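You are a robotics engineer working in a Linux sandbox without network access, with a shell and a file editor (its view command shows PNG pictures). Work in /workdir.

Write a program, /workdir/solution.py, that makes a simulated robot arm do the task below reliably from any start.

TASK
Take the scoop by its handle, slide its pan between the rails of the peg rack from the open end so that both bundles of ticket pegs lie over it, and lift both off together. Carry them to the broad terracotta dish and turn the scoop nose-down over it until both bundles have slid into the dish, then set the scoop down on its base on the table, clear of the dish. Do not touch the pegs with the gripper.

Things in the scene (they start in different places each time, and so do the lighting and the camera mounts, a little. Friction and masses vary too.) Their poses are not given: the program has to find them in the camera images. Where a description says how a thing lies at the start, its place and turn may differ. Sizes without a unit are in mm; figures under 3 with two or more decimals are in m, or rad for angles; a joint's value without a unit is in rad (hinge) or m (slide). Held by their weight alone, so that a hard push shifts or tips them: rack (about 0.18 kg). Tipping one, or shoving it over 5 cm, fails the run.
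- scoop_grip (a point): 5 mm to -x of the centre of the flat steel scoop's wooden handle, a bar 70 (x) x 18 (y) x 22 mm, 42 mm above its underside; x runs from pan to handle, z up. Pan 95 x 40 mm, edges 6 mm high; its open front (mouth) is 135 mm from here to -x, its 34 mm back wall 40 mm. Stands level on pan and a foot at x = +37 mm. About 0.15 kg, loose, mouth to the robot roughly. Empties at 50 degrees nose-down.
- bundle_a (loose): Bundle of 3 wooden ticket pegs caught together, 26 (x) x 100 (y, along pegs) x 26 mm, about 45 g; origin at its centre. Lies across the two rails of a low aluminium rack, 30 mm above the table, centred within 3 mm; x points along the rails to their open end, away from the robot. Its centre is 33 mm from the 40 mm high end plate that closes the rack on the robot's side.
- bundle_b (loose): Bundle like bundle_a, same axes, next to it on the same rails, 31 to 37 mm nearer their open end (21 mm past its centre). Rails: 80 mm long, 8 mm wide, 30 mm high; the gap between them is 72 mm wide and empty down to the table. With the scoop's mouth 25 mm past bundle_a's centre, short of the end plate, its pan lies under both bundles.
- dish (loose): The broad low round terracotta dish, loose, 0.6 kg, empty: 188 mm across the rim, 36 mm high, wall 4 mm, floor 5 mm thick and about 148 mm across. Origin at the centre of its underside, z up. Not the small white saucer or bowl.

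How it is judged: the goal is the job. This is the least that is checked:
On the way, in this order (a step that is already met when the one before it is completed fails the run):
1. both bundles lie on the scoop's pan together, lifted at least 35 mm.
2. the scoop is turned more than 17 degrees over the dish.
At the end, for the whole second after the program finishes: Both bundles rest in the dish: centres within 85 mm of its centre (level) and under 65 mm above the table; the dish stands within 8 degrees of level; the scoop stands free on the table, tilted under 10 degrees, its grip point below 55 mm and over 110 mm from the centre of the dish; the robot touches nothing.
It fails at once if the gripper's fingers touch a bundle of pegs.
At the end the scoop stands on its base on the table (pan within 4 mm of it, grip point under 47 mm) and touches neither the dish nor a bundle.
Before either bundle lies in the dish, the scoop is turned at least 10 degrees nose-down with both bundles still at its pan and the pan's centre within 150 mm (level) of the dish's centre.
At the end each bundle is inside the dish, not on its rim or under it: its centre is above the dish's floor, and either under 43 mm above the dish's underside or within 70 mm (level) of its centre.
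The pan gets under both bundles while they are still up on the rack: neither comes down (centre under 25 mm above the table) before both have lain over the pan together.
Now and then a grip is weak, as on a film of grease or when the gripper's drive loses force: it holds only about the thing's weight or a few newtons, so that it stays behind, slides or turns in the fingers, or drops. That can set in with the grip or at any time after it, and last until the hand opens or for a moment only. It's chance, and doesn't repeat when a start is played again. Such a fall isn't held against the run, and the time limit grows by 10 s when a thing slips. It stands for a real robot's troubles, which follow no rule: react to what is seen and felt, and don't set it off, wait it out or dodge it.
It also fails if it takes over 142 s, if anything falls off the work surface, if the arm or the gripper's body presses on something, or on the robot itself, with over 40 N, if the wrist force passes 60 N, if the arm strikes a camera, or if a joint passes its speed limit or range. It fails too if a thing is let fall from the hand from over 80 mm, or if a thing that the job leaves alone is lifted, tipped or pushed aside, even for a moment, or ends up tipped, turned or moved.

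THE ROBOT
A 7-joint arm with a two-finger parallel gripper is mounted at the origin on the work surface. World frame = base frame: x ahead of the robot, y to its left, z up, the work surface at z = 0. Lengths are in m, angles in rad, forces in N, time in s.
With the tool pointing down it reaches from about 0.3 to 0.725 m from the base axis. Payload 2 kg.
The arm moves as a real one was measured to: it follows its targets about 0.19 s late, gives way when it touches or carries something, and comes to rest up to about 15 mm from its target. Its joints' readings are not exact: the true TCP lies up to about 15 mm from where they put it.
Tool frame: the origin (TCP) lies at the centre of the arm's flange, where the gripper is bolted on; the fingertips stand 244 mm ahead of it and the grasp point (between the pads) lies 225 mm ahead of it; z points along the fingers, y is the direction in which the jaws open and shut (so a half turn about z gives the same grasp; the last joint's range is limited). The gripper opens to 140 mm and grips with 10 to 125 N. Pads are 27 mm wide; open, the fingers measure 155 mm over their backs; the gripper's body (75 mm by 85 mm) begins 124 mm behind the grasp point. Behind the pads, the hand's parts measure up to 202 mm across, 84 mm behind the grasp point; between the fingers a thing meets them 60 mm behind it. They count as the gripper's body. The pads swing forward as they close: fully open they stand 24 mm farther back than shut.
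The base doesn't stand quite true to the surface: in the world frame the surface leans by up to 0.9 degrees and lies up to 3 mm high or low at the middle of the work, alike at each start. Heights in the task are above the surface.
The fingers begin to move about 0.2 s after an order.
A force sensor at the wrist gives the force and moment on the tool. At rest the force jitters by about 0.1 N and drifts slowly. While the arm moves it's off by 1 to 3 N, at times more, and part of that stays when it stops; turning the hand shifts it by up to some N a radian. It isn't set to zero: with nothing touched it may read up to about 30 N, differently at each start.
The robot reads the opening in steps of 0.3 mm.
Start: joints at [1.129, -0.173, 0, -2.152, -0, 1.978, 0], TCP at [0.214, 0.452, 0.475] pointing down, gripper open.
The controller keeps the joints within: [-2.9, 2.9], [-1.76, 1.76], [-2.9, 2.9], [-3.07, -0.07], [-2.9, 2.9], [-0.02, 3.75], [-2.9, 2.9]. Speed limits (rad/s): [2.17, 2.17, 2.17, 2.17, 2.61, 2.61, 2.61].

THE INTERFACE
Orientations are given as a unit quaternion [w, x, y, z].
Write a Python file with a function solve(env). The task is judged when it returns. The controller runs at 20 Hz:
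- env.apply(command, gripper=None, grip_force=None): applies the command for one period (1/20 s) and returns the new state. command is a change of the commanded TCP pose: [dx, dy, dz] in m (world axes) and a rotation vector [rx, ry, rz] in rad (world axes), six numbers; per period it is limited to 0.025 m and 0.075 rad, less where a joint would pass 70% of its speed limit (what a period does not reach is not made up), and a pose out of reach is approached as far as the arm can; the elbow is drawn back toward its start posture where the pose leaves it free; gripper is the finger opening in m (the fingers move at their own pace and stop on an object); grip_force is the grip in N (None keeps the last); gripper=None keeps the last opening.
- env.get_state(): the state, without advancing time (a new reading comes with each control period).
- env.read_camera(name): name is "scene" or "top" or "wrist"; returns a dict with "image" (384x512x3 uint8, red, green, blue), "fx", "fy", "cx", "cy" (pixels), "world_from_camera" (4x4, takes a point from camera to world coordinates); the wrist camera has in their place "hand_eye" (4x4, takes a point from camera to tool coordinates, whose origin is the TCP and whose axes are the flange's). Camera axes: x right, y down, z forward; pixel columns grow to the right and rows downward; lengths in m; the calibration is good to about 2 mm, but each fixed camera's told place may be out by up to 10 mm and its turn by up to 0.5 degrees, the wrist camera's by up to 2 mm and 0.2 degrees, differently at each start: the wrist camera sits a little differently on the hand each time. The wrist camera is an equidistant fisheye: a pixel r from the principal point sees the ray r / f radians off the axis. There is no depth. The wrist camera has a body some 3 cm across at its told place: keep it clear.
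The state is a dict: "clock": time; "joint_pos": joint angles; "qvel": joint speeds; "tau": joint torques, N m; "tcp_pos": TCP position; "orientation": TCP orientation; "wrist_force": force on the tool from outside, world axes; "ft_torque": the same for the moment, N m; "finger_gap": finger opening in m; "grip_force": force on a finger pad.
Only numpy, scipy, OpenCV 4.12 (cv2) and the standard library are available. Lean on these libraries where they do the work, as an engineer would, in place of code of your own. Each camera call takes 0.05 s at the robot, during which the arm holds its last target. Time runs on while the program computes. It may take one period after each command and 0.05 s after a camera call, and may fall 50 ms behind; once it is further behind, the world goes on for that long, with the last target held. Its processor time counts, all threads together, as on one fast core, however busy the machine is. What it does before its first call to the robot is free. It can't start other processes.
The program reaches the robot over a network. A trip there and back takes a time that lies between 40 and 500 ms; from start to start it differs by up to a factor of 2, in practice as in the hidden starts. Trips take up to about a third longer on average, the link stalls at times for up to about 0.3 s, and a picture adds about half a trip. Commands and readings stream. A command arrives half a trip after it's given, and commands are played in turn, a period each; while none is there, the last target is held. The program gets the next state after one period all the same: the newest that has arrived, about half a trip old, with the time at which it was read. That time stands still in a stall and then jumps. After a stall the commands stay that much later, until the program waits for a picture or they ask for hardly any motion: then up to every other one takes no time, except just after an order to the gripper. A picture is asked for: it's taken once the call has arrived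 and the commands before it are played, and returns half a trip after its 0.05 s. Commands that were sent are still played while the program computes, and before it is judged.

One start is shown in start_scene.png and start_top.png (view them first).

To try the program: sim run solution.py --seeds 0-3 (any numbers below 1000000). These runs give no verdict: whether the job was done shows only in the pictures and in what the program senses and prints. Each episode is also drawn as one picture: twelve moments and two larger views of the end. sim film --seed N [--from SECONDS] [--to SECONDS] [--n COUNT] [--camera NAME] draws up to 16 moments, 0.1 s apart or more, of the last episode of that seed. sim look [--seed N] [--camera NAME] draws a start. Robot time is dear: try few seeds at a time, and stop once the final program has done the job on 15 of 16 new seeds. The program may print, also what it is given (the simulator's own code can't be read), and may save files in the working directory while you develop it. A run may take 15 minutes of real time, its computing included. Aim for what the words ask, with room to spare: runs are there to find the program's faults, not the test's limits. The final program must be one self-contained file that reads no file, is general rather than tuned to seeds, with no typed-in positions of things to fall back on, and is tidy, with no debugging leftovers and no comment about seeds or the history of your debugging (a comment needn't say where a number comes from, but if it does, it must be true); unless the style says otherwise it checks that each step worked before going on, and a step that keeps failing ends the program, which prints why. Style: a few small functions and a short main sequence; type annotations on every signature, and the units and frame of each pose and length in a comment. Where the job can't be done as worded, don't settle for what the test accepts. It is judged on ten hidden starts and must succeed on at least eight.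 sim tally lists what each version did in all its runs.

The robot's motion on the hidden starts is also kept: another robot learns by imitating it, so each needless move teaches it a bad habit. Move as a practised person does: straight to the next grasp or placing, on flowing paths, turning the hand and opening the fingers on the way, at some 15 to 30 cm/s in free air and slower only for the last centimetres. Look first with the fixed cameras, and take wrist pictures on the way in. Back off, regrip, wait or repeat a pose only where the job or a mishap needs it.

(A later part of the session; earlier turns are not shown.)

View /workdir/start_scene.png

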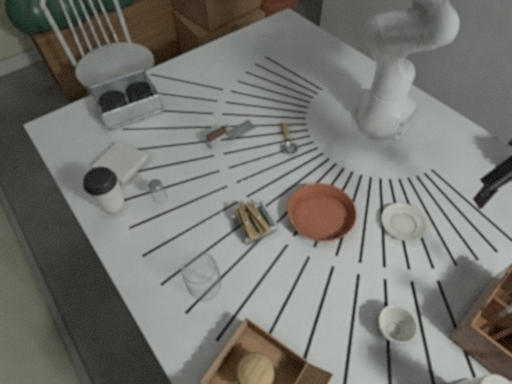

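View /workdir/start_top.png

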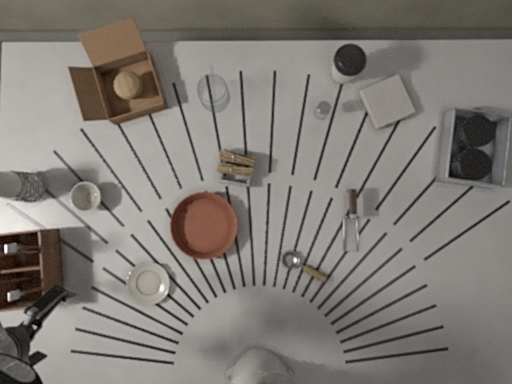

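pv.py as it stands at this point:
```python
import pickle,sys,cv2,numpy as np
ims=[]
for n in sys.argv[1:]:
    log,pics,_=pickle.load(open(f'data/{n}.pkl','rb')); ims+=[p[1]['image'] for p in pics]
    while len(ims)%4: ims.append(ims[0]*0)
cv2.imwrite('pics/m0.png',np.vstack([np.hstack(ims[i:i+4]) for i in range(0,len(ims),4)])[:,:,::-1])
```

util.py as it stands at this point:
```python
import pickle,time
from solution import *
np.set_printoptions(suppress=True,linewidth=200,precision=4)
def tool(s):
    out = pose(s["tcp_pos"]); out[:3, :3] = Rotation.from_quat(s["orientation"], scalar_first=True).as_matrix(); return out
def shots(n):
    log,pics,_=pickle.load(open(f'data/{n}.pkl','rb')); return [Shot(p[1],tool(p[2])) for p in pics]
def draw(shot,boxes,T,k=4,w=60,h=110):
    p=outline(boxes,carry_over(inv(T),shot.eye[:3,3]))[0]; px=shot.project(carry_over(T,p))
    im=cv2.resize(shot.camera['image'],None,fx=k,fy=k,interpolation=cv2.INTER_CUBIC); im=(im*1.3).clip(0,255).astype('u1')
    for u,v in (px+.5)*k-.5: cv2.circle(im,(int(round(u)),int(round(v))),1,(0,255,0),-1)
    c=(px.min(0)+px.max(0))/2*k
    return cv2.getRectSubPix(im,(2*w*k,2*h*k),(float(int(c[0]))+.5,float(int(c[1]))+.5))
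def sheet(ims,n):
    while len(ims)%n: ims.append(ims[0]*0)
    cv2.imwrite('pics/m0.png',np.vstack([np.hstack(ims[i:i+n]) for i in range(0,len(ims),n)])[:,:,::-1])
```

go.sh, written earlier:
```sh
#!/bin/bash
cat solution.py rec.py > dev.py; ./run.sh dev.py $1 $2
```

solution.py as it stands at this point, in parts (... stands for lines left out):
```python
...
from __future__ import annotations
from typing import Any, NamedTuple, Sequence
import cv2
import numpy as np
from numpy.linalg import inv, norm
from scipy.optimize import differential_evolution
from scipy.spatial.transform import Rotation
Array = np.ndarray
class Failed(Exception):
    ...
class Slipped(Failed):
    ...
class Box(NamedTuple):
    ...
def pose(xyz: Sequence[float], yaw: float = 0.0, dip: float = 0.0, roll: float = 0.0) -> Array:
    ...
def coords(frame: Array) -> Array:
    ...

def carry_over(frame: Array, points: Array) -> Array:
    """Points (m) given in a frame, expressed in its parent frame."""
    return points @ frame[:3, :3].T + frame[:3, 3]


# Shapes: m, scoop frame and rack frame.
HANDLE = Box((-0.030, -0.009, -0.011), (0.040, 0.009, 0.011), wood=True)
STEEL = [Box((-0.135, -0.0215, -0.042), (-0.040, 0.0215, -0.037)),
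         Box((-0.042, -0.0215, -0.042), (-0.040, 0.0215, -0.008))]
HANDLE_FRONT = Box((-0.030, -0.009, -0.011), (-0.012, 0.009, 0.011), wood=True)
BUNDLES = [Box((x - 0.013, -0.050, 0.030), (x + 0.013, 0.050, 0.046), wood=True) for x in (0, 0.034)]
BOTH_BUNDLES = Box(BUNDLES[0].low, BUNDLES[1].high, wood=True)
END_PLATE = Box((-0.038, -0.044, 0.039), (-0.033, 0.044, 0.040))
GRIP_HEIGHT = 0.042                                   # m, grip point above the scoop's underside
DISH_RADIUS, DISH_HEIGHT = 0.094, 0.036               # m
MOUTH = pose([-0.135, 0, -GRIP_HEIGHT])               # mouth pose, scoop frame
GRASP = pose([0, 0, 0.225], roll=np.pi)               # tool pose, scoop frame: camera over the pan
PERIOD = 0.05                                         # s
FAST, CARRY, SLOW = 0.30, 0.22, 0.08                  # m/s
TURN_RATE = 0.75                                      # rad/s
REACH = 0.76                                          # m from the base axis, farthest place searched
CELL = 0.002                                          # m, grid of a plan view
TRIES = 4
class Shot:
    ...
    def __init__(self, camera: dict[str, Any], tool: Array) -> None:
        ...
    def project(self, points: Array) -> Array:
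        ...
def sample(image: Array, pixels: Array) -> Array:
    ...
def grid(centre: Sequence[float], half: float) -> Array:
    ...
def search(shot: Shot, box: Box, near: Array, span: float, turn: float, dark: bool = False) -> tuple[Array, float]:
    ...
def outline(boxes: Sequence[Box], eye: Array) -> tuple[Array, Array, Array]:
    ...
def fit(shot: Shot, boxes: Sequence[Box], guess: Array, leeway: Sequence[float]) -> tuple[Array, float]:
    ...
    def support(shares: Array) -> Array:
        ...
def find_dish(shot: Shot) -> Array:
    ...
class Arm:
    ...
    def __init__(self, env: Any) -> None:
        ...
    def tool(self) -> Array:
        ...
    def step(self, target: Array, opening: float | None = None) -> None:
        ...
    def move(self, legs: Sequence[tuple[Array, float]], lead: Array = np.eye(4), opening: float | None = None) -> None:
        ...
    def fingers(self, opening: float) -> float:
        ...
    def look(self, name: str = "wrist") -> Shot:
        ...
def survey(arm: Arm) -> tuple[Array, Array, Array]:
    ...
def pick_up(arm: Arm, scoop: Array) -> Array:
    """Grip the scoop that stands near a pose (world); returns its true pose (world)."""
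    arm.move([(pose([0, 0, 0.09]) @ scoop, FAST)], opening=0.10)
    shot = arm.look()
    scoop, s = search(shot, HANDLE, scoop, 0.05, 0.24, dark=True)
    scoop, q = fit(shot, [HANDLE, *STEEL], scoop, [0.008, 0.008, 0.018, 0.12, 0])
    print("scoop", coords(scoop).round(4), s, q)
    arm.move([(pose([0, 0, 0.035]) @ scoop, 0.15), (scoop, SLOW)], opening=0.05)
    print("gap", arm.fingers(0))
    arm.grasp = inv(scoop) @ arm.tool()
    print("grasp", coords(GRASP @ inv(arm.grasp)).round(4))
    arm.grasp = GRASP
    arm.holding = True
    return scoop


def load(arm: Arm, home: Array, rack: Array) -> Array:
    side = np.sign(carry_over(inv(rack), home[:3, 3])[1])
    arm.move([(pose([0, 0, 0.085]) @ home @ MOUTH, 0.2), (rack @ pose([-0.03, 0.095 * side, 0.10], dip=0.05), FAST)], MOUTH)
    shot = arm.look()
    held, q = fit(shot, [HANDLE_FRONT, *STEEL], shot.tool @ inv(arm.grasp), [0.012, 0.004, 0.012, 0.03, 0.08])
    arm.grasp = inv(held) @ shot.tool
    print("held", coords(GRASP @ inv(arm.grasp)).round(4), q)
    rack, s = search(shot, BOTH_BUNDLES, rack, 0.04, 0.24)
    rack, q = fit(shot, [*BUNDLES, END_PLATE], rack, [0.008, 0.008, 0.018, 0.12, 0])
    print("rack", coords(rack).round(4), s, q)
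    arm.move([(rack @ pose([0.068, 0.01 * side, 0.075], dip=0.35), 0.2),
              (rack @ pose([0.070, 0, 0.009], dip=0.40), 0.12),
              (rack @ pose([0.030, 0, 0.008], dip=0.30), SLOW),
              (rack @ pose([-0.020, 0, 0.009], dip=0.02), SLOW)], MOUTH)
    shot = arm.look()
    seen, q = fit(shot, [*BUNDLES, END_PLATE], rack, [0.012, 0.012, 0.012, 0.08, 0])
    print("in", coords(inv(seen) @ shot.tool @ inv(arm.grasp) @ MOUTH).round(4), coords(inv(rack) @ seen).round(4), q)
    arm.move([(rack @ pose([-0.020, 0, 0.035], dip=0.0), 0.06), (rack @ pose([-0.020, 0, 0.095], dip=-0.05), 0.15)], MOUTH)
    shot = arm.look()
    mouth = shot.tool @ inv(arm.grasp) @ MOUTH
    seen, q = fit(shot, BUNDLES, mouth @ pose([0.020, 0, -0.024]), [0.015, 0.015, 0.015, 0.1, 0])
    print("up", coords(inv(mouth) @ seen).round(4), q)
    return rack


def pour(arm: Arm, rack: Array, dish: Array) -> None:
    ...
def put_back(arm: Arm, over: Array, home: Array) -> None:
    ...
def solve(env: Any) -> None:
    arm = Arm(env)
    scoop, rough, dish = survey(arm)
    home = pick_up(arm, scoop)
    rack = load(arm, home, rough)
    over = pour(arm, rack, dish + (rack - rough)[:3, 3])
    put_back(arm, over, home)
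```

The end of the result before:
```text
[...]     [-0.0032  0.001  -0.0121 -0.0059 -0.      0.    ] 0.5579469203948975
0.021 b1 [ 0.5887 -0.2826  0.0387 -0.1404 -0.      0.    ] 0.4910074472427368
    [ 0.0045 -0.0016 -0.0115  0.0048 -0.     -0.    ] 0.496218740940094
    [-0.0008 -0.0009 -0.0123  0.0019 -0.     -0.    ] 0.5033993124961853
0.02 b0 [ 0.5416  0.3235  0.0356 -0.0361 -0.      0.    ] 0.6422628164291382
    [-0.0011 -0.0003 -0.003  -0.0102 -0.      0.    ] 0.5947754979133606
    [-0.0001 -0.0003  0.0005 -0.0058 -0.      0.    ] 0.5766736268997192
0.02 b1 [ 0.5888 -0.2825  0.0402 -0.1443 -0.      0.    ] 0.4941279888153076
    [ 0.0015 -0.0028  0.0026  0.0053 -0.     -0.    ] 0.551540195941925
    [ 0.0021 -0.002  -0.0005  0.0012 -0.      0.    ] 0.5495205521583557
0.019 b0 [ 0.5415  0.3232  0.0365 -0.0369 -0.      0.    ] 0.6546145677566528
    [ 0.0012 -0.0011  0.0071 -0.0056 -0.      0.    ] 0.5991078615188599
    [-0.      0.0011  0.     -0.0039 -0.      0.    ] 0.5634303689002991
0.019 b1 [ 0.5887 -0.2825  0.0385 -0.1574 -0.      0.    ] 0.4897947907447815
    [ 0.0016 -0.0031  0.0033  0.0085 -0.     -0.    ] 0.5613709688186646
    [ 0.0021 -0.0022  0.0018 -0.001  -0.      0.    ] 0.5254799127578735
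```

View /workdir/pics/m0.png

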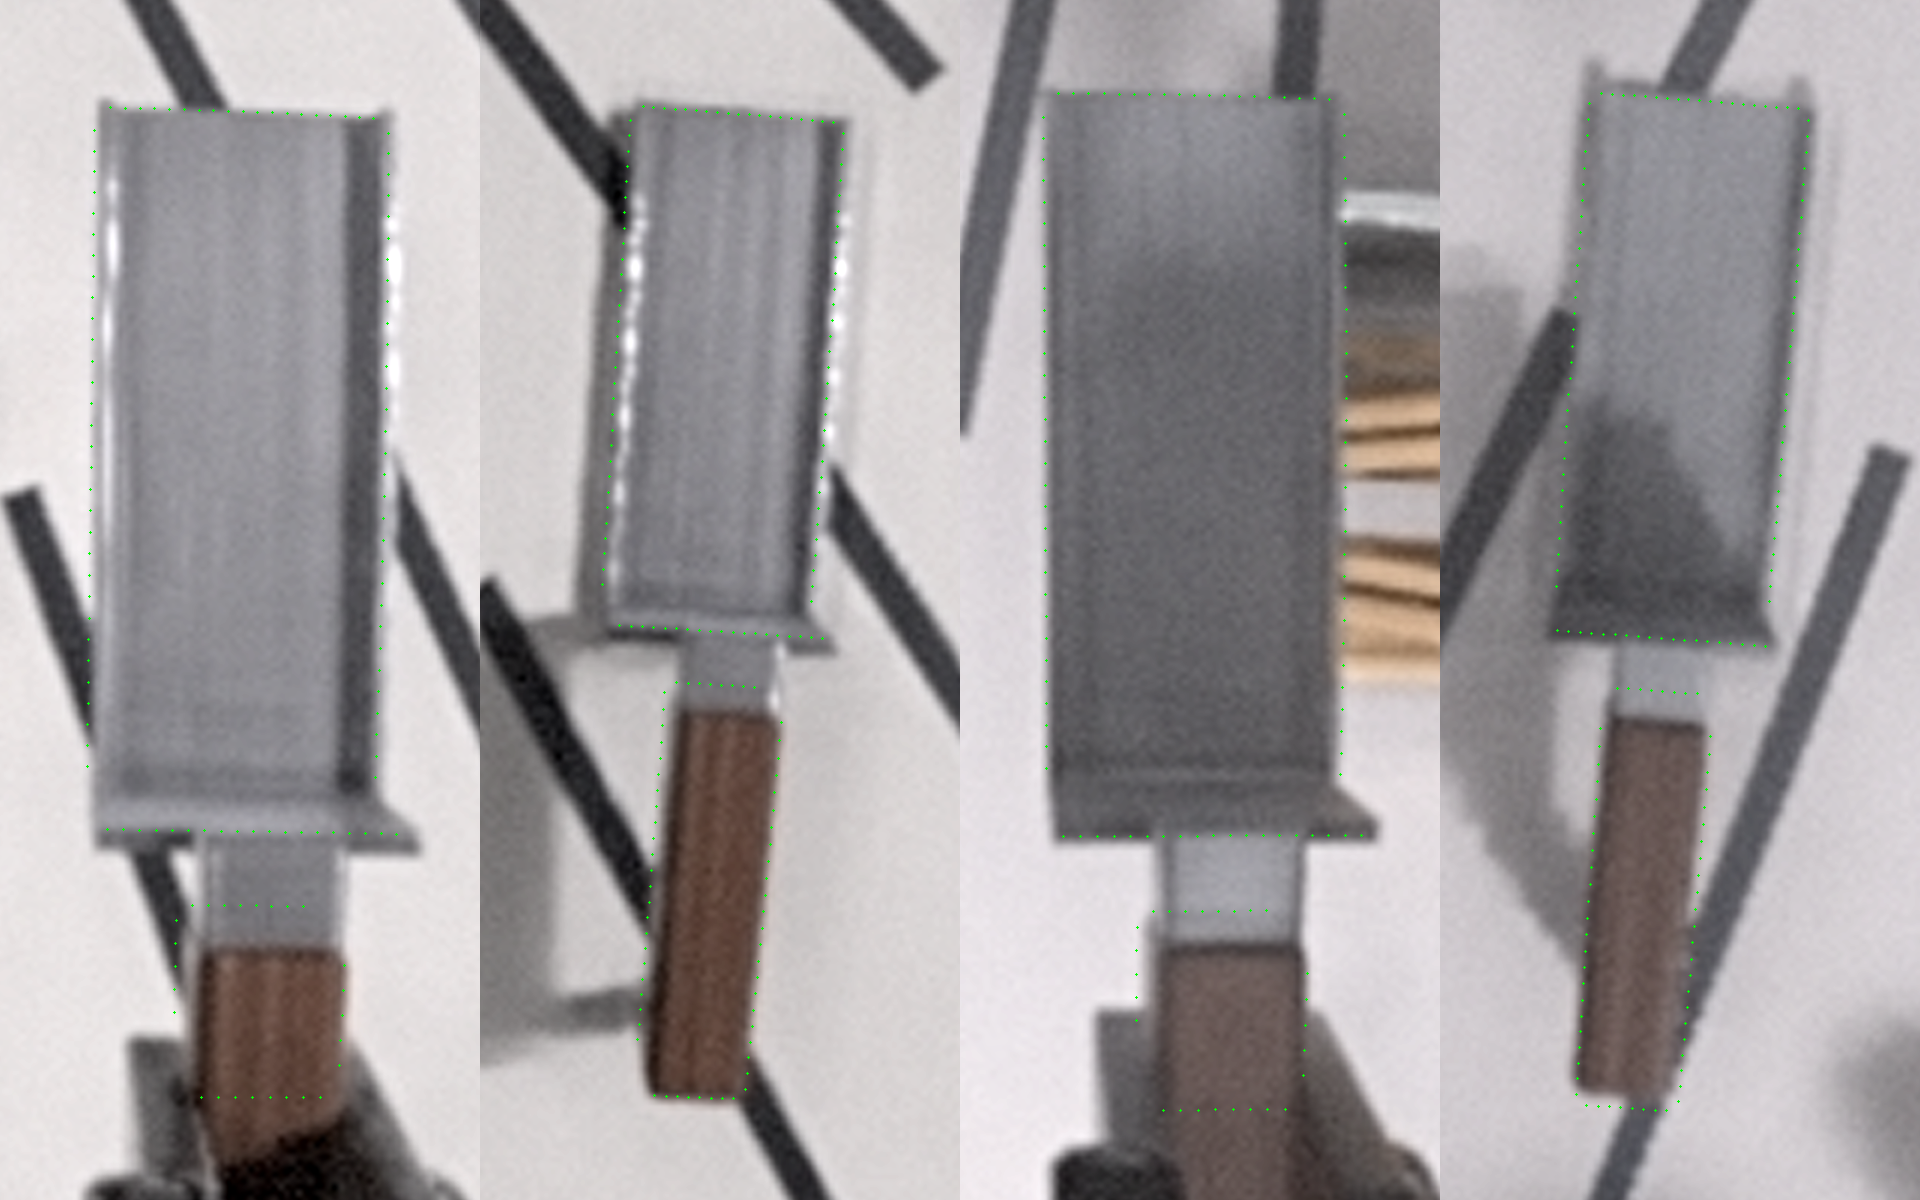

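```bash
cd /workdir; python3 - <<'E'
s=open('solution.py').read()
a=s.index('HANDLE = Box'); b=s.index('BUNDLES = [')
s=s[:a]+'''HANDLE = Box((-0.030, -0.009, 0.008), (0.040, 0.009, 0.010), wood=True)
STEEL = [Box((-0.135, -0.020, -0.042), (-0.040, 0.020, -0.037)),
         Box((-0.040, -0.020, -0.042), (-0.038, 0.020, -0.008))]
HANDLE_FRONT = Box((-0.030, -0.009, 0.008), (-0.016, 0.009, 0.010), wood=True)
'''+s[b:]
s=s.replace('''    arm.grasp = inv(scoop) @ arm.tool()
    print("grasp", coords(GRASP @ inv(arm.grasp)).round(4))
    arm.grasp = GRASP
''','''    x, _, z, _, dip, _ = coords(GRASP @ inv(arm.tool()) @ scoop)     # the fingers centre and square the rest
    arm.grasp = inv(pose([x, 0, z], dip=dip)) @ GRASP
    print("grasp", coords(GRASP @ inv(arm.grasp)).round(4))
''')
s=s.replace('''[0.012, 0.004, 0.012, 0.03, 0.08])
    arm.grasp = inv(held) @ shot.tool
    print("held", coords(GRASP @ inv(arm.grasp)).round(4), q)''','''[0.008, 0.004, 0.0, 0.03, 0.1])
    print("held", coords(arm.grasp @ inv(shot.tool) @ held).round(4), q)''')
s=s.replace("0.095 * side, 0.10]","0.105 * side - 0.008, 0.10]")
s=s.replace("rack = load(arm, home, rough)","rack = load(arm, home, pose((home - scoop)[:3, 3]) @ rough)")
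open('solution.py','w').write(s)
E
./go.sh 0-3 b; python3 pv.py b2 b3; cat > lg.py <<'E'
from util import *
import sys
log,pics,_=pickle.load(open(f'data/{sys.argv[1]}.pkl','rb')); T=tool(_[0][1]); P={p[3] for p in pics}
np.set_printoptions(precision=2)
a,b,n=[float(x) for x in sys.argv[2:5]]
for k,(c,g,s) in enumerate(log):
    T=T.copy(); T[:3,3]+=c[:3]; T[:3,:3]=Rotation.from_rotvec(c[3:]).as_matrix()@T[:3,:3]
    if k in P and a<s['clock']<b: print('pic')
    if k%n==0 and a<s['clock']<b:
        M=tool(s); c=coords(M@inv(GRASP)@MOUTH); print('%.2f'%s['clock'],(c[:3]*1e3).round(),np.degrees(c[3:]).round(1),'F',s['wrist_force'].round(1),'M',M[:3,:3].T@s['ft_torque'],'gap %.1f gf %.1f'%(s['finger_gap']*1e3,s['grip_force']))
E
python3 lg.py b2 4 30 5
```

View /workdir/pics/m0.png

```text
seed 0: ran (27.62 s, 0.53 s of it while the program computed)
  peaks (forces smoothed over 0.04 s; joint_speed as a share of its limit): {'wrist_N': 3.54, 'joint_speed': 0.59}
  printed:
      [top t=0.4]
    survey 0.7109367251396179 0.8506156206130981
      [wrist t=3.5]
    scoop [ 0.5419  0.3235  0.0367 -0.0358 -0.      0.    ] 0.9006769061088562 0.7501790523529053
    gap 0.015799999999999998
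    grasp [-0.0002 -0.     -0.0025  0.      0.0076  0.    ]
      [wrist t=8.4]
    held [-0.0013  0.0004  0.      0.0017 -0.0197 -0.    ] 0.6556229591369629
    rack [ 0.5259  0.0294 -0.0021 -0.1423 -0.      0.    ] 0.8669265508651733 0.5706340670585632
      [wrist t=12.3]
    in [-0.0172 -0.002   0.0017  0.002   0.0395 -0.0165] [-0.0009 -0.0021  0.0025 -0.0063 -0.      0.    ] 0.5065767765045166
      [wrist t=14.5]
    up [ 0.0163 -0.0017 -0.021   0.0092 -0.      0.    ] 0.5452245473861694
      [wrist t=18.7]
      [wrist t=25.5]
      [top t=26.1]
    /workdir/data/e_1799222790164303023.pkl
seed 1: ran (29.21 s, 0.57 s of it while the program computed)
  peaks (forces smoothed over 0.04 s; joint_speed as a share of its limit): {'wrist_N': 4.03, 'joint_speed': 0.61}
  printed:
      [top t=0.5]
    survey 0.5366307497024536 0.7994817495346069
      [wrist t=4.8]
    scoop [ 0.5882 -0.2825  0.0383 -0.1431 -0.      0.    ] 0.4238470196723938 0.5186896324157715
    gap 0.015484
    grasp [ 0.0044  0.     -0.0021  0.      0.0067  0.    ]
      [wrist t=10.0]
    held [-0.0026 -0.0026  0.      0.0062 -0.0209  0.    ] 0.6279812455177307
    rack [ 0.5092  0.1187 -0.0015  0.2212 -0.      0.    ] 0.7862161993980408 0.5929523706436157
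      [wrist t=14.0]
    in [-0.0201 -0.0096  0.0024  0.0017  0.0365 -0.0016] [ 0.0011  0.006   0.0019  0.0094 -0.      0.    ] 0.5165648460388184
      [wrist t=16.4]
    up [ 0.0184  0.0101 -0.0235  0.0027 -0.      0.    ] 0.45035693049430847
      [wrist t=20.5]
      [wrist t=27.0]
      [top t=27.7]
    /workdir/data/e_1799222790773634679.pkl
seed 2: ran (25.87 s, 0.55 s of it while the program computed)
  peaks (forces smoothed over 0.04 s; joint_speed as a share of its limit): {'wrist_N': 3.74, 'joint_speed': 0.7}
  printed:
      [top t=0.4]
    survey 0.6508837938308716 0.8815690875053406
      [wrist t=3.4]
    scoop [ 0.5998  0.3007  0.0355  0.0333 -0.      0.    ] 0.8536587953567505 0.7373259663581848
    gap 0.015484
    grasp [ 0.0014  0.     -0.0034  0.      0.0126  0.    ]
      [wrist t=8.1]
    held [-0.0019 -0.0005 -0.      0.015  -0.021  -0.    ] 0.6831862926483154
    rack [ 0.5459  0.0194 -0.0012 -0.1358 -0.      0.    ] 0.900672197341919 0.49464675784111023
      [wrist t=11.9]
    in [-0.0184 -0.0011  0.0059 -0.0009  0.0386 -0.0177] [-0.0001 -0.0031 -0.0022 -0.0037 -0.      0.    ] 0.5317233800888062
      [wrist t=14.0]
    up [ 0.0173 -0.0006 -0.0235  0.002  -0.      0.    ] 0.6095914244651794
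      [wrist t=17.8]
      [wrist t=23.8]
      [top t=24.4]
    /workdir/data/e_1799222792263213604.pkl
seed 3: ran (29.55 s, 0.53 s of it while the program computed)
  peaks (forces smoothed over 0.04 s; joint_speed as a share of its limit): {'wrist_N': 4.16, 'joint_speed': 0.68}
  printed:
      [top t=0.5]
    survey 0.6457681059837341 0.8180028796195984
      [wrist t=5.0]
    scoop [ 0.6168 -0.2999  0.0386  0.3065 -0.      0.    ] 0.8247033357620239 0.6211255788803101
    gap 0.015484
    grasp [-0.0013  0.     -0.0017  0.      0.0022 -0.    ]
      [wrist t=9.8]
    held [-0.0042 -0.0014 -0.      0.0151 -0.0245  0.    ] 0.6240735054016113
    rack [ 0.4955 -0.0638  0.0006 -0.154  -0.      0.    ] 0.8408704400062561 0.5427532196044922
      [wrist t=13.7]
    in [-0.0213 -0.0076 -0.0005  0.0038  0.0357  0.0026] [ 0.002   0.0053  0.0036  0.0058 -0.      0.    ] 0.6227402687072754
      [wrist t=16.0]
    up [ 0.0187  0.0066 -0.0173  0.0104 -0.      0.    ] 0.6012474298477173
      [wrist t=20.6]
      [wrist t=27.3]
      [top t=28.1]
    /workdir/data/e_1799222791520524013.pkl
seed 0 drawn, picture: /workdir/pics/film_34_0.png
seed 1 drawn, picture: /workdir/pics/film_34_1.png
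seed 2 drawn, picture: /workdir/pics/film_34_2.png
seed 3 drawn, picture: /workdir/pics/film_34_3.png
4 run
4.08 [466. 293.  87.] [ 0.9  0.9 -0. ] F [ -0.6  -6.2 -20. ] M [ 0.36 -0.06  0.01] gap 94.2 gf 0.0
4.34 [462. 294.  81.] [1.  0.1 0.1] F [ -0.4  -5.6 -19.2] M [ 0.37 -0.06  0.01] gap 49.9 gf 0.0
4.58 [461. 295.  54.] [ 1.1 -0.4 -0.1] F [ -1.4  -5.4 -19.8] M [ 0.38 -0.    0.01] gap 49.9 gf 0.0
4.73 [462. 296.  34.] [ 1.2 -0.6 -0.2] F [  0.1  -5.9 -19.2] M [ 0.38 -0.01  0.  ] gap 49.9 gf 0.0
5.06 [462. 297.   5.] [ 1.2 -0.8 -0.1] F [ -1.5  -5.7 -21.1] M [0.39 0.   0.01] gap 49.9 gf 0.0
5.33 [462. 297.  -1.] [ 1.2 -0.8 -0. ] F [ -1.1  -5.6 -20.2] M [0.37 0.01 0.01] gap 49.9 gf 0.0
5.58 [462. 297.  -1.] [ 1.4 -0.8  0. ] F [ -1.6  -5.5 -19.9] M [0.37 0.01 0.02] gap 36.0 gf 0.0
5.83 [463. 296.  -2.] [ 1.6 -0.7  0.1] F [ -1.3  -6.  -15.4] M [ 0.22 -0.22  0.05] gap 15.5 gf 70.6
6.08 [463. 296.  -2.] [ 1.8 -0.7  0.1] F [ -1.5  -5.9 -15.9] M [ 0.27 -0.17  0.05] gap 15.5 gf 70.6
6.30 [463. 296.  -2.] [ 1.9 -0.7  0.1] F [ -1.   -5.9 -16.7] M [ 0.29 -0.15  0.04] gap 15.5 gf 70.6
6.48 [463. 296.  -1.] [ 2.  -0.7  0.2] F [ -1.2  -5.7 -20.5] M [ 0.37 -0.02  0.03] gap 15.5 gf 70.1
6.81 [468. 298.  23.] [ 2.3 -0.2  0.5] F [  1.2  -4.5 -21.3] M [0.38 0.05 0.  ] gap 15.5 gf 69.9
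7.08 [477. 284.  72.] [0.8 0.3 0.9] F [ -2.3  -3.3 -20. ] M [ 0.61 -0.12  0.  ] gap 15.5 gf 70.0
7.33 [507. 225.  86.] [-3.8  1.4  0.6] F [ -3.   -5.2 -21.7] M [0.4  0.01 0.01] gap 15.5 gf 70.0
pic
8.39 [537. 129.  92.] [-9.4  2.1  0.1] F [ -1.3  -5.5 -21.6] M [ 0.37 -0.08  0.01] gap 15.5 gf 70.0
8.64 [537. 129.  92.] [-9.4  2.1  0.1] F [ -1.3  -6.1 -21.6] M [ 0.35 -0.07  0.  ] gap 15.5 gf 70.0
8.83 [537. 129.  92.] [-9.4  2.1  0.1] F [ -1.4  -5.9 -21.4] M [ 0.36 -0.08  0.01] gap 15.5 gf 70.0
9.16 [550. 116.  91.] [-9.6  4.4  0.1] F [ -1.   -6.  -22.9] M [ 0.47 -0.22  0.02] gap 15.5 gf 70.0
9.41 [581.  79.  83.] [-9.4 10.3  0.3] F [ -1.   -4.3 -20.8] M [ 0.34 -0.41  0.05] gap 15.5 gf 69.9
9.62 [601.  46.  77.] [-9.2 14.9  0.4] F [ -1.8  -6.8 -22.2] M [ 0.24 -0.63  0.09] gap 15.5 gf 70.0
9.88 [615.  24.  61.] [-8.9 18.8  0.4] F [ -1.6  -5.7 -21.8] M [ 0.27 -0.72  0.1 ] gap 15.5 gf 70.0
10.14 [610.  17.  34.] [-8.7 20.3  0.3] F [ -1.5  -5.7 -22.2] M [ 0.32 -0.88  0.12] gap 15.5 gf 69.9
10.39 [600.  15.  13.] [-8.6 19.8  0.2] F [ -2.4  -5.6 -22.4] M [ 0.31 -0.97  0.12] gap 15.5 gf 70.0
10.63 [592.  16.   7.] [-8.6 18.9  0.3] F [ -1.2  -5.7 -22.9] M [ 0.35 -0.76  0.11] gap 15.5 gf 70.0
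10.89 [568.  17.   5.] [-8.3 14.9 -0.2] F [ -2.2  -5.7 -20.7] M [ 0.38 -0.69  0.08] gap 15.5 gf 70.0
11.12 [544.  16.  11.] [-8.1  9.6 -0.8] F [ -3.   -5.1 -20.9] M [ 0.38 -0.43  0.07] gap 15.5 gf 70.0
pic
12.11 [525.  18.   8.] [-8.1  1.5 -1. ] F [ -1.   -5.7 -21.7] M [ 0.4  -0.06 -0.  ] gap 15.5 gf 70.0
12.37 [525.  18.   8.] [-8.1  1.5 -1. ] F [ -1.2  -5.8 -21.6] M [ 0.39 -0.06  0.01] gap 15.5 gf 70.0
12.54 [525.  18.   8.] [-8.1  1.5 -1. ] F [ -1.1  -5.8 -21.5] M [ 0.4  -0.06  0.01] gap 15.5 gf 70.0
12.82 [525.  19.   9.] [-8.1  1.3 -0.9] F [ -1.4  -5.4 -21.6] M [ 0.39 -0.05  0.  ] gap 15.5 gf 70.0
13.11 [526.  19.  21.] [-8.1  0.5 -0.9] F [ -0.5  -5.7 -22.3] M [0.41 0.04 0.  ] gap 15.5 gf 70.0
13.35 [526.  19.  40.] [-8.2 -0.7 -1. ] F [ -1.2  -5.5 -24.9] M [0.4  0.16 0.  ] gap 15.5 gf 69.8
pic
14.27 [529.  19.  89.] [-8.2 -2.6 -1. ] F [ -1.3  -5.4 -23.1] M [ 0.39  0.25 -0.02] gap 15.5 gf 69.8
14.52 [529.  19.  89.] [-8.2 -2.6 -1. ] F [ -1.1  -5.6 -23.2] M [ 0.4   0.26 -0.01] gap 15.5 gf 69.8
14.78 [529.  19.  89.] [-8.1 -2.6 -1. ] F [ -1.3  -5.3 -22.9] M [ 0.43  0.27 -0.01] gap 15.5 gf 69.8
15.03 [528.   5.  90.] [-5.1 -2.6 -0.7] F [ -2.4  -5.6 -22.7] M [0.5  0.23 0.01] gap 15.5 gf 69.8
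15.27 [531. -38.  90.] [ 2.5 -2.6 -0.2] F [ -2.6  -5.4 -23.1] M [0.39 0.27 0.  ] gap 15.5 gf 69.7
15.43 [534. -73.  88.] [ 8.4 -2.6  0. ] F [ -0.6  -5.4 -22.6] M [0.3  0.29 0.  ] gap 15.5 gf 69.7
15.76 [ 538. -140.   85.] [20.4 -3.   0.1] F [ -0.6  -3.5 -21.7] M [0.35 0.34 0.01] gap 15.5 gf 69.7
15.99 [ 542. -187.   85.] [28.6 -3.   0.4] F [ -1.5  -6.7 -22.4] M [0.39 0.21 0.02] gap 15.5 gf 69.7
16.22 [ 552. -223.   72.] [33.   0.8 -0.2] F [  0.   -6.1 -23. ] M [0.2  0.19 0.05] gap 15.5 gf 69.7
16.52 [ 544. -237.   52.] [34.  11.5  0.5] F [ -0.6  -7.1 -22.5] M [ 0.25 -0.42  0.12] gap 15.5 gf 69.7
16.77 [ 533. -237.   43.] [33.9 21.7  1.4] F [ -2.2  -6.4 -21.9] M [ 0.25 -0.89  0.16] gap 15.5 gf 69.8
16.93 [ 530. -236.   42.] [33.8 28.5  1.7] F [ -1.4  -6.  -19.7] M [ 0.3  -1.13  0.19] gap 15.5 gf 70.1
17.27 [ 523. -241.   35.] [33.7 41.5  0.8] F [ -0.7  -5.4 -21.6] M [ 0.22 -1.72  0.25] gap 15.5 gf 70.1
pic
18.05 [ 522. -241.   33.] [34.  49.2  0.4] F [ -1.   -5.7 -21.7] M [ 0.2  -1.91  0.28] gap 15.5 gf 70.2
18.36 [ 522. -241.   33.] [34.  49.2  0.4] F [ -1.1  -5.8 -21.6] M [ 0.2  -1.93  0.27] gap 15.5 gf 70.2
18.60 [ 525. -237.   38.] [34.6 49.1  0.2] F [ -1.8  -6.5 -23.9] M [ 0.15 -2.11  0.27] gap 15.5 gf 70.2
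18.84 [ 530. -224.   66.] [34.6 44.   0.9] F [  0.4  -6.6 -22.7] M [ 0.08 -1.87  0.25] gap 15.5 gf 70.2
18.97 [ 537. -208.   84.] [33.9 40.5  0.8] F [ -1.   -5.8 -22.4] M [ 0.12 -1.72  0.23] gap 15.5 gf 70.2
19.35 [ 532. -101.   94.] [28.3 30.9  1.2] F [ -1.2  -3.5 -22.2] M [ 0.48 -1.15  0.21] gap 15.5 gf 70.1
19.59 [516. -51.  93.] [25.  26.1  1.4] F [ -1.   -7.6 -23.5] M [ 0.05 -1.16  0.16] gap 15.5 gf 70.1
19.85 [497.  19.  94.] [20.5 20.3  0.2] F [ -2.6  -7.  -22. ] M [ 0.32 -0.85  0.14] gap 15.5 gf 70.1
20.08 [483.  89.  93.] [16.3 15.8 -0.2] F [ -2.1  -5.5 -21.4] M [ 0.41 -0.66  0.12] gap 15.5 gf 70.1
20.33 [470. 162.  94.] [11.5 10.2  0.3] F [ -0.5  -7.1 -21.6] M [ 0.36 -0.41  0.08] gap 15.5 gf 70.1
20.59 [459. 237.  93.] [6.7 4.3 0.9] F [ -0.8  -4.2 -22.4] M [ 0.4  -0.16  0.05] gap 15.5 gf 70.1
20.86 [457. 290.  71.] [3.5 0.5 1.3] F [ -0.7  -5.2 -21.3] M [0.62 0.17 0.03] gap 15.5 gf 70.1
21.00 [453. 293.  47.] [ 2.9 -1.2  0.8] F [ -0.7  -5.  -21.3] M [0.39 0.06 0.01] gap 15.5 gf 70.1
21.34 [455. 289.   6.] [ 2.4 -1.9  0.2] F [ -1.1  -5.5 -22.2] M [0.35 0.14 0.  ] gap 15.5 gf 70.1
21.56 [456. 288.   0.] [ 2.5 -1.5 -0.3] F [ -1.3  -5.6 -21.9] M [0.4  0.11 0.01] gap 15.5 gf 70.1
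21.84 [459. 287.  -1.] [ 2.4 -1.2 -0.7] F [ -0.9  -6.2 -20.3] M [ 0.4 -0.  -0. ] gap 23.4 gf 0.0
22.04 [460. 288.  -1.] [ 2.  -1.1 -0.8] F [ -1.1  -6.2 -20.2] M [0.41 0.02 0.  ] gap 60.0 gf 0.0
22.25 [460. 289.  -2.] [ 1.7 -1.1 -0.8] F [ -1.2  -6.  -20.1] M [0.41 0.01 0.  ] gap 60.0 gf 0.0
22.52 [460. 290.  -2.] [ 1.6 -1.2 -0.8] F [ -1.   -6.  -20.2] M [ 0.41  0.01 -0.  ] gap 60.0 gf 0.0
22.86 [466. 293.   4.] [ 1.6 -0.5 -0.4] F [ -1.9  -5.4 -21.5] M [ 0.4  -0.02  0.  ] gap 60.0 gf 0.0
23.00 [470. 295.  21.] [ 1.6 -0.  -0.1] F [ -2.7  -6.6 -20.9] M [ 0.37 -0.    0.02] gap 60.0 gf 0.0
```

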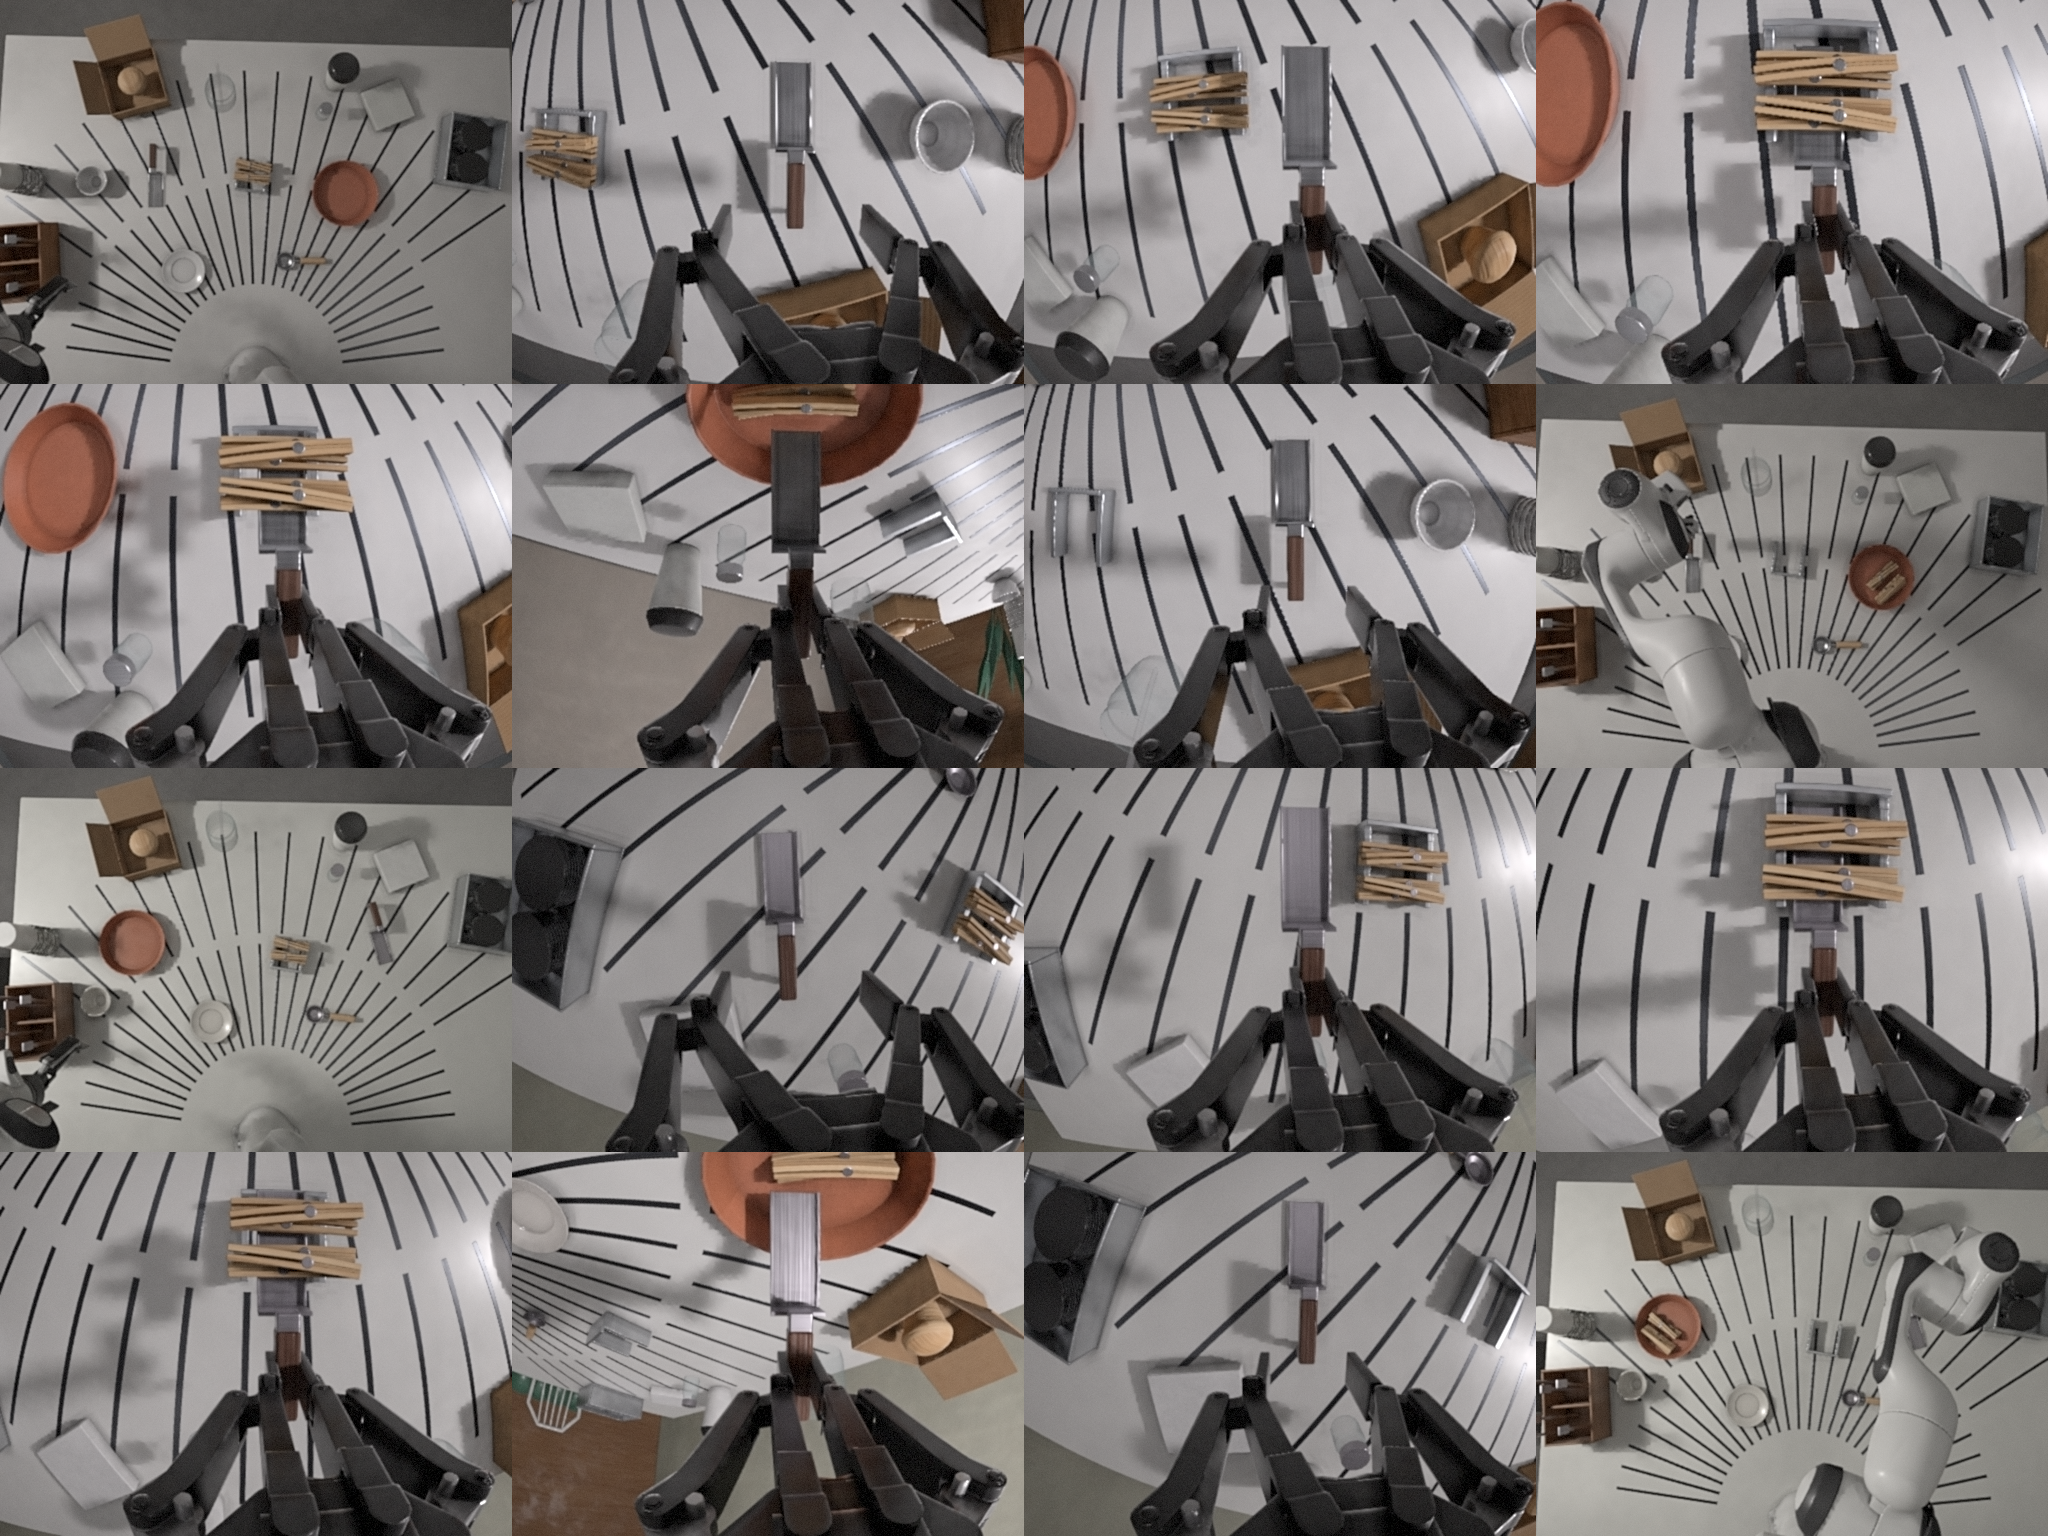

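```bash
cd /workdir; cat > t3.py <<'E'
from util import *
np.set_printoptions(precision=1)
ims=[]
for n,r in (('b0',[.5259,.0294,-.1423]),('b1',[.5092,.1187,.2212]),('b2',[.5459,.0194,-.1358]),('b3',[.4955,-.0638,-.154])):
    log,pics,_=pickle.load(open(f'data/{n}.pkl','rb'))
    for j in (1,2,3):
        p=pics[j]; k=p[3]; f=lambda s:(tool(s)@inv(GRASP)@MOUTH)[:3,3]*1e3
        print(n,j,'before %.2f'%log[k-1][2]['clock'],'pic %.2f'%p[2]['clock'],f(p[2]),np.abs(p[2]['qvel']).max().round(3),[( round(log[k+i][2]['clock'],2),f(log[k+i][2])-f(p[2])) for i in (0,3)])
    S=shots(n); T,q=fit(S[2],[*BUNDLES,END_PLATE],pose([r[0],r[1],0],r[2]),[.008,.008,.018,.1,0]); ims.append(draw(S[2],[*BUNDLES,END_PLATE],T,5,80,60))
    T,q=fit(S[3],[*BUNDLES,END_PLATE],T,[.012,.012,.012,.1,0]); ims.append(draw(S[3],[*BUNDLES,END_PLATE],T,5,80,60))
sheet(ims,2)
E
python3 t3.py
```

View /workdir/pics/m0.png

```text
b0 1 before 2.81 pic 3.49 [400.6 310.8  90.2] 0.012 [(3.63, array([ 0.2, -0. ,  0.1])), (3.79, array([ 0.3, -0.2,  0.1]))]
b0 2 before 7.60 pic 8.40 [512.1 139.9  93.5] 0.002 [(8.57, array([ 0.1, -0.1,  0. ])), (8.71, array([ 0.2, -0.1,  0.1]))]
b0 3 before 11.53 pic 12.28 [507.1  28.1   5.6] 0.009 [(12.4, array([0.2, 0. , 0.2])), (12.53, array([0.2, 0.1, 0.2]))]
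b1 1 before 4.02 pic 4.83 [ 439.1 -249.2   86.2] 0.035 [(4.95, array([ 0.3, -0.1,  0.3])), (5.15, array([ 0.3, -0.1,  0.3]))]
b1 2 before 9.17 pic 9.99 [499.5   1.6  95.7] 0.003 [(10.14, array([ 0. , -0.1,  0. ])), (10.3, array([-0. , -0.1, -0. ]))]
b1 3 before 13.22 pic 14.01 [486.9 109.8   5.6] 0.008 [(14.12, array([0.1, 0. , 0.1])), (14.34, array([ 0.1, -0. ,  0.1]))]
b2 1 before 2.77 pic 3.41 [465.5 292.3  86.7] 0.024 [(3.52, array([0.3, 0.4, 0.3])), (3.68, array([0.5, 0.1, 0.3]))]
b2 2 before 7.41 pic 8.12 [536.8 128.8  92.1] 0.015 [(8.29, array([-0.1,  0.3, -0. ])), (8.43, array([-0.1,  0.3, -0. ]))]
b2 3 before 11.29 pic 11.93 [525.   18.3   7.5] 0.01 [(12.06, array([0.2, 0.1, 0.2])), (12.21, array([0.2, 0.1, 0.3]))]
b3 1 before 4.18 pic 4.98 [ 483.9 -329.6   86.6] 0.02 [(5.07, array([ 0.1, -0.1,  0.1])), (5.25, array([ 0.2, -0.1,  0.1]))]
b3 2 before 8.98 pic 9.80 [ 452.1 -168.7   95.7] 0.005 [(10.03, array([ 0. ,  0. , -0.1])), (10.17, array([ 0. ,  0. , -0.1]))]
b3 3 before 12.97 pic 13.69 [477.2 -63.4   5.7] 0.012 [(13.79, array([ 0.2, -0. ,  0.2])), (13.93, array([ 0.3, -0.1,  0.3]))]
```

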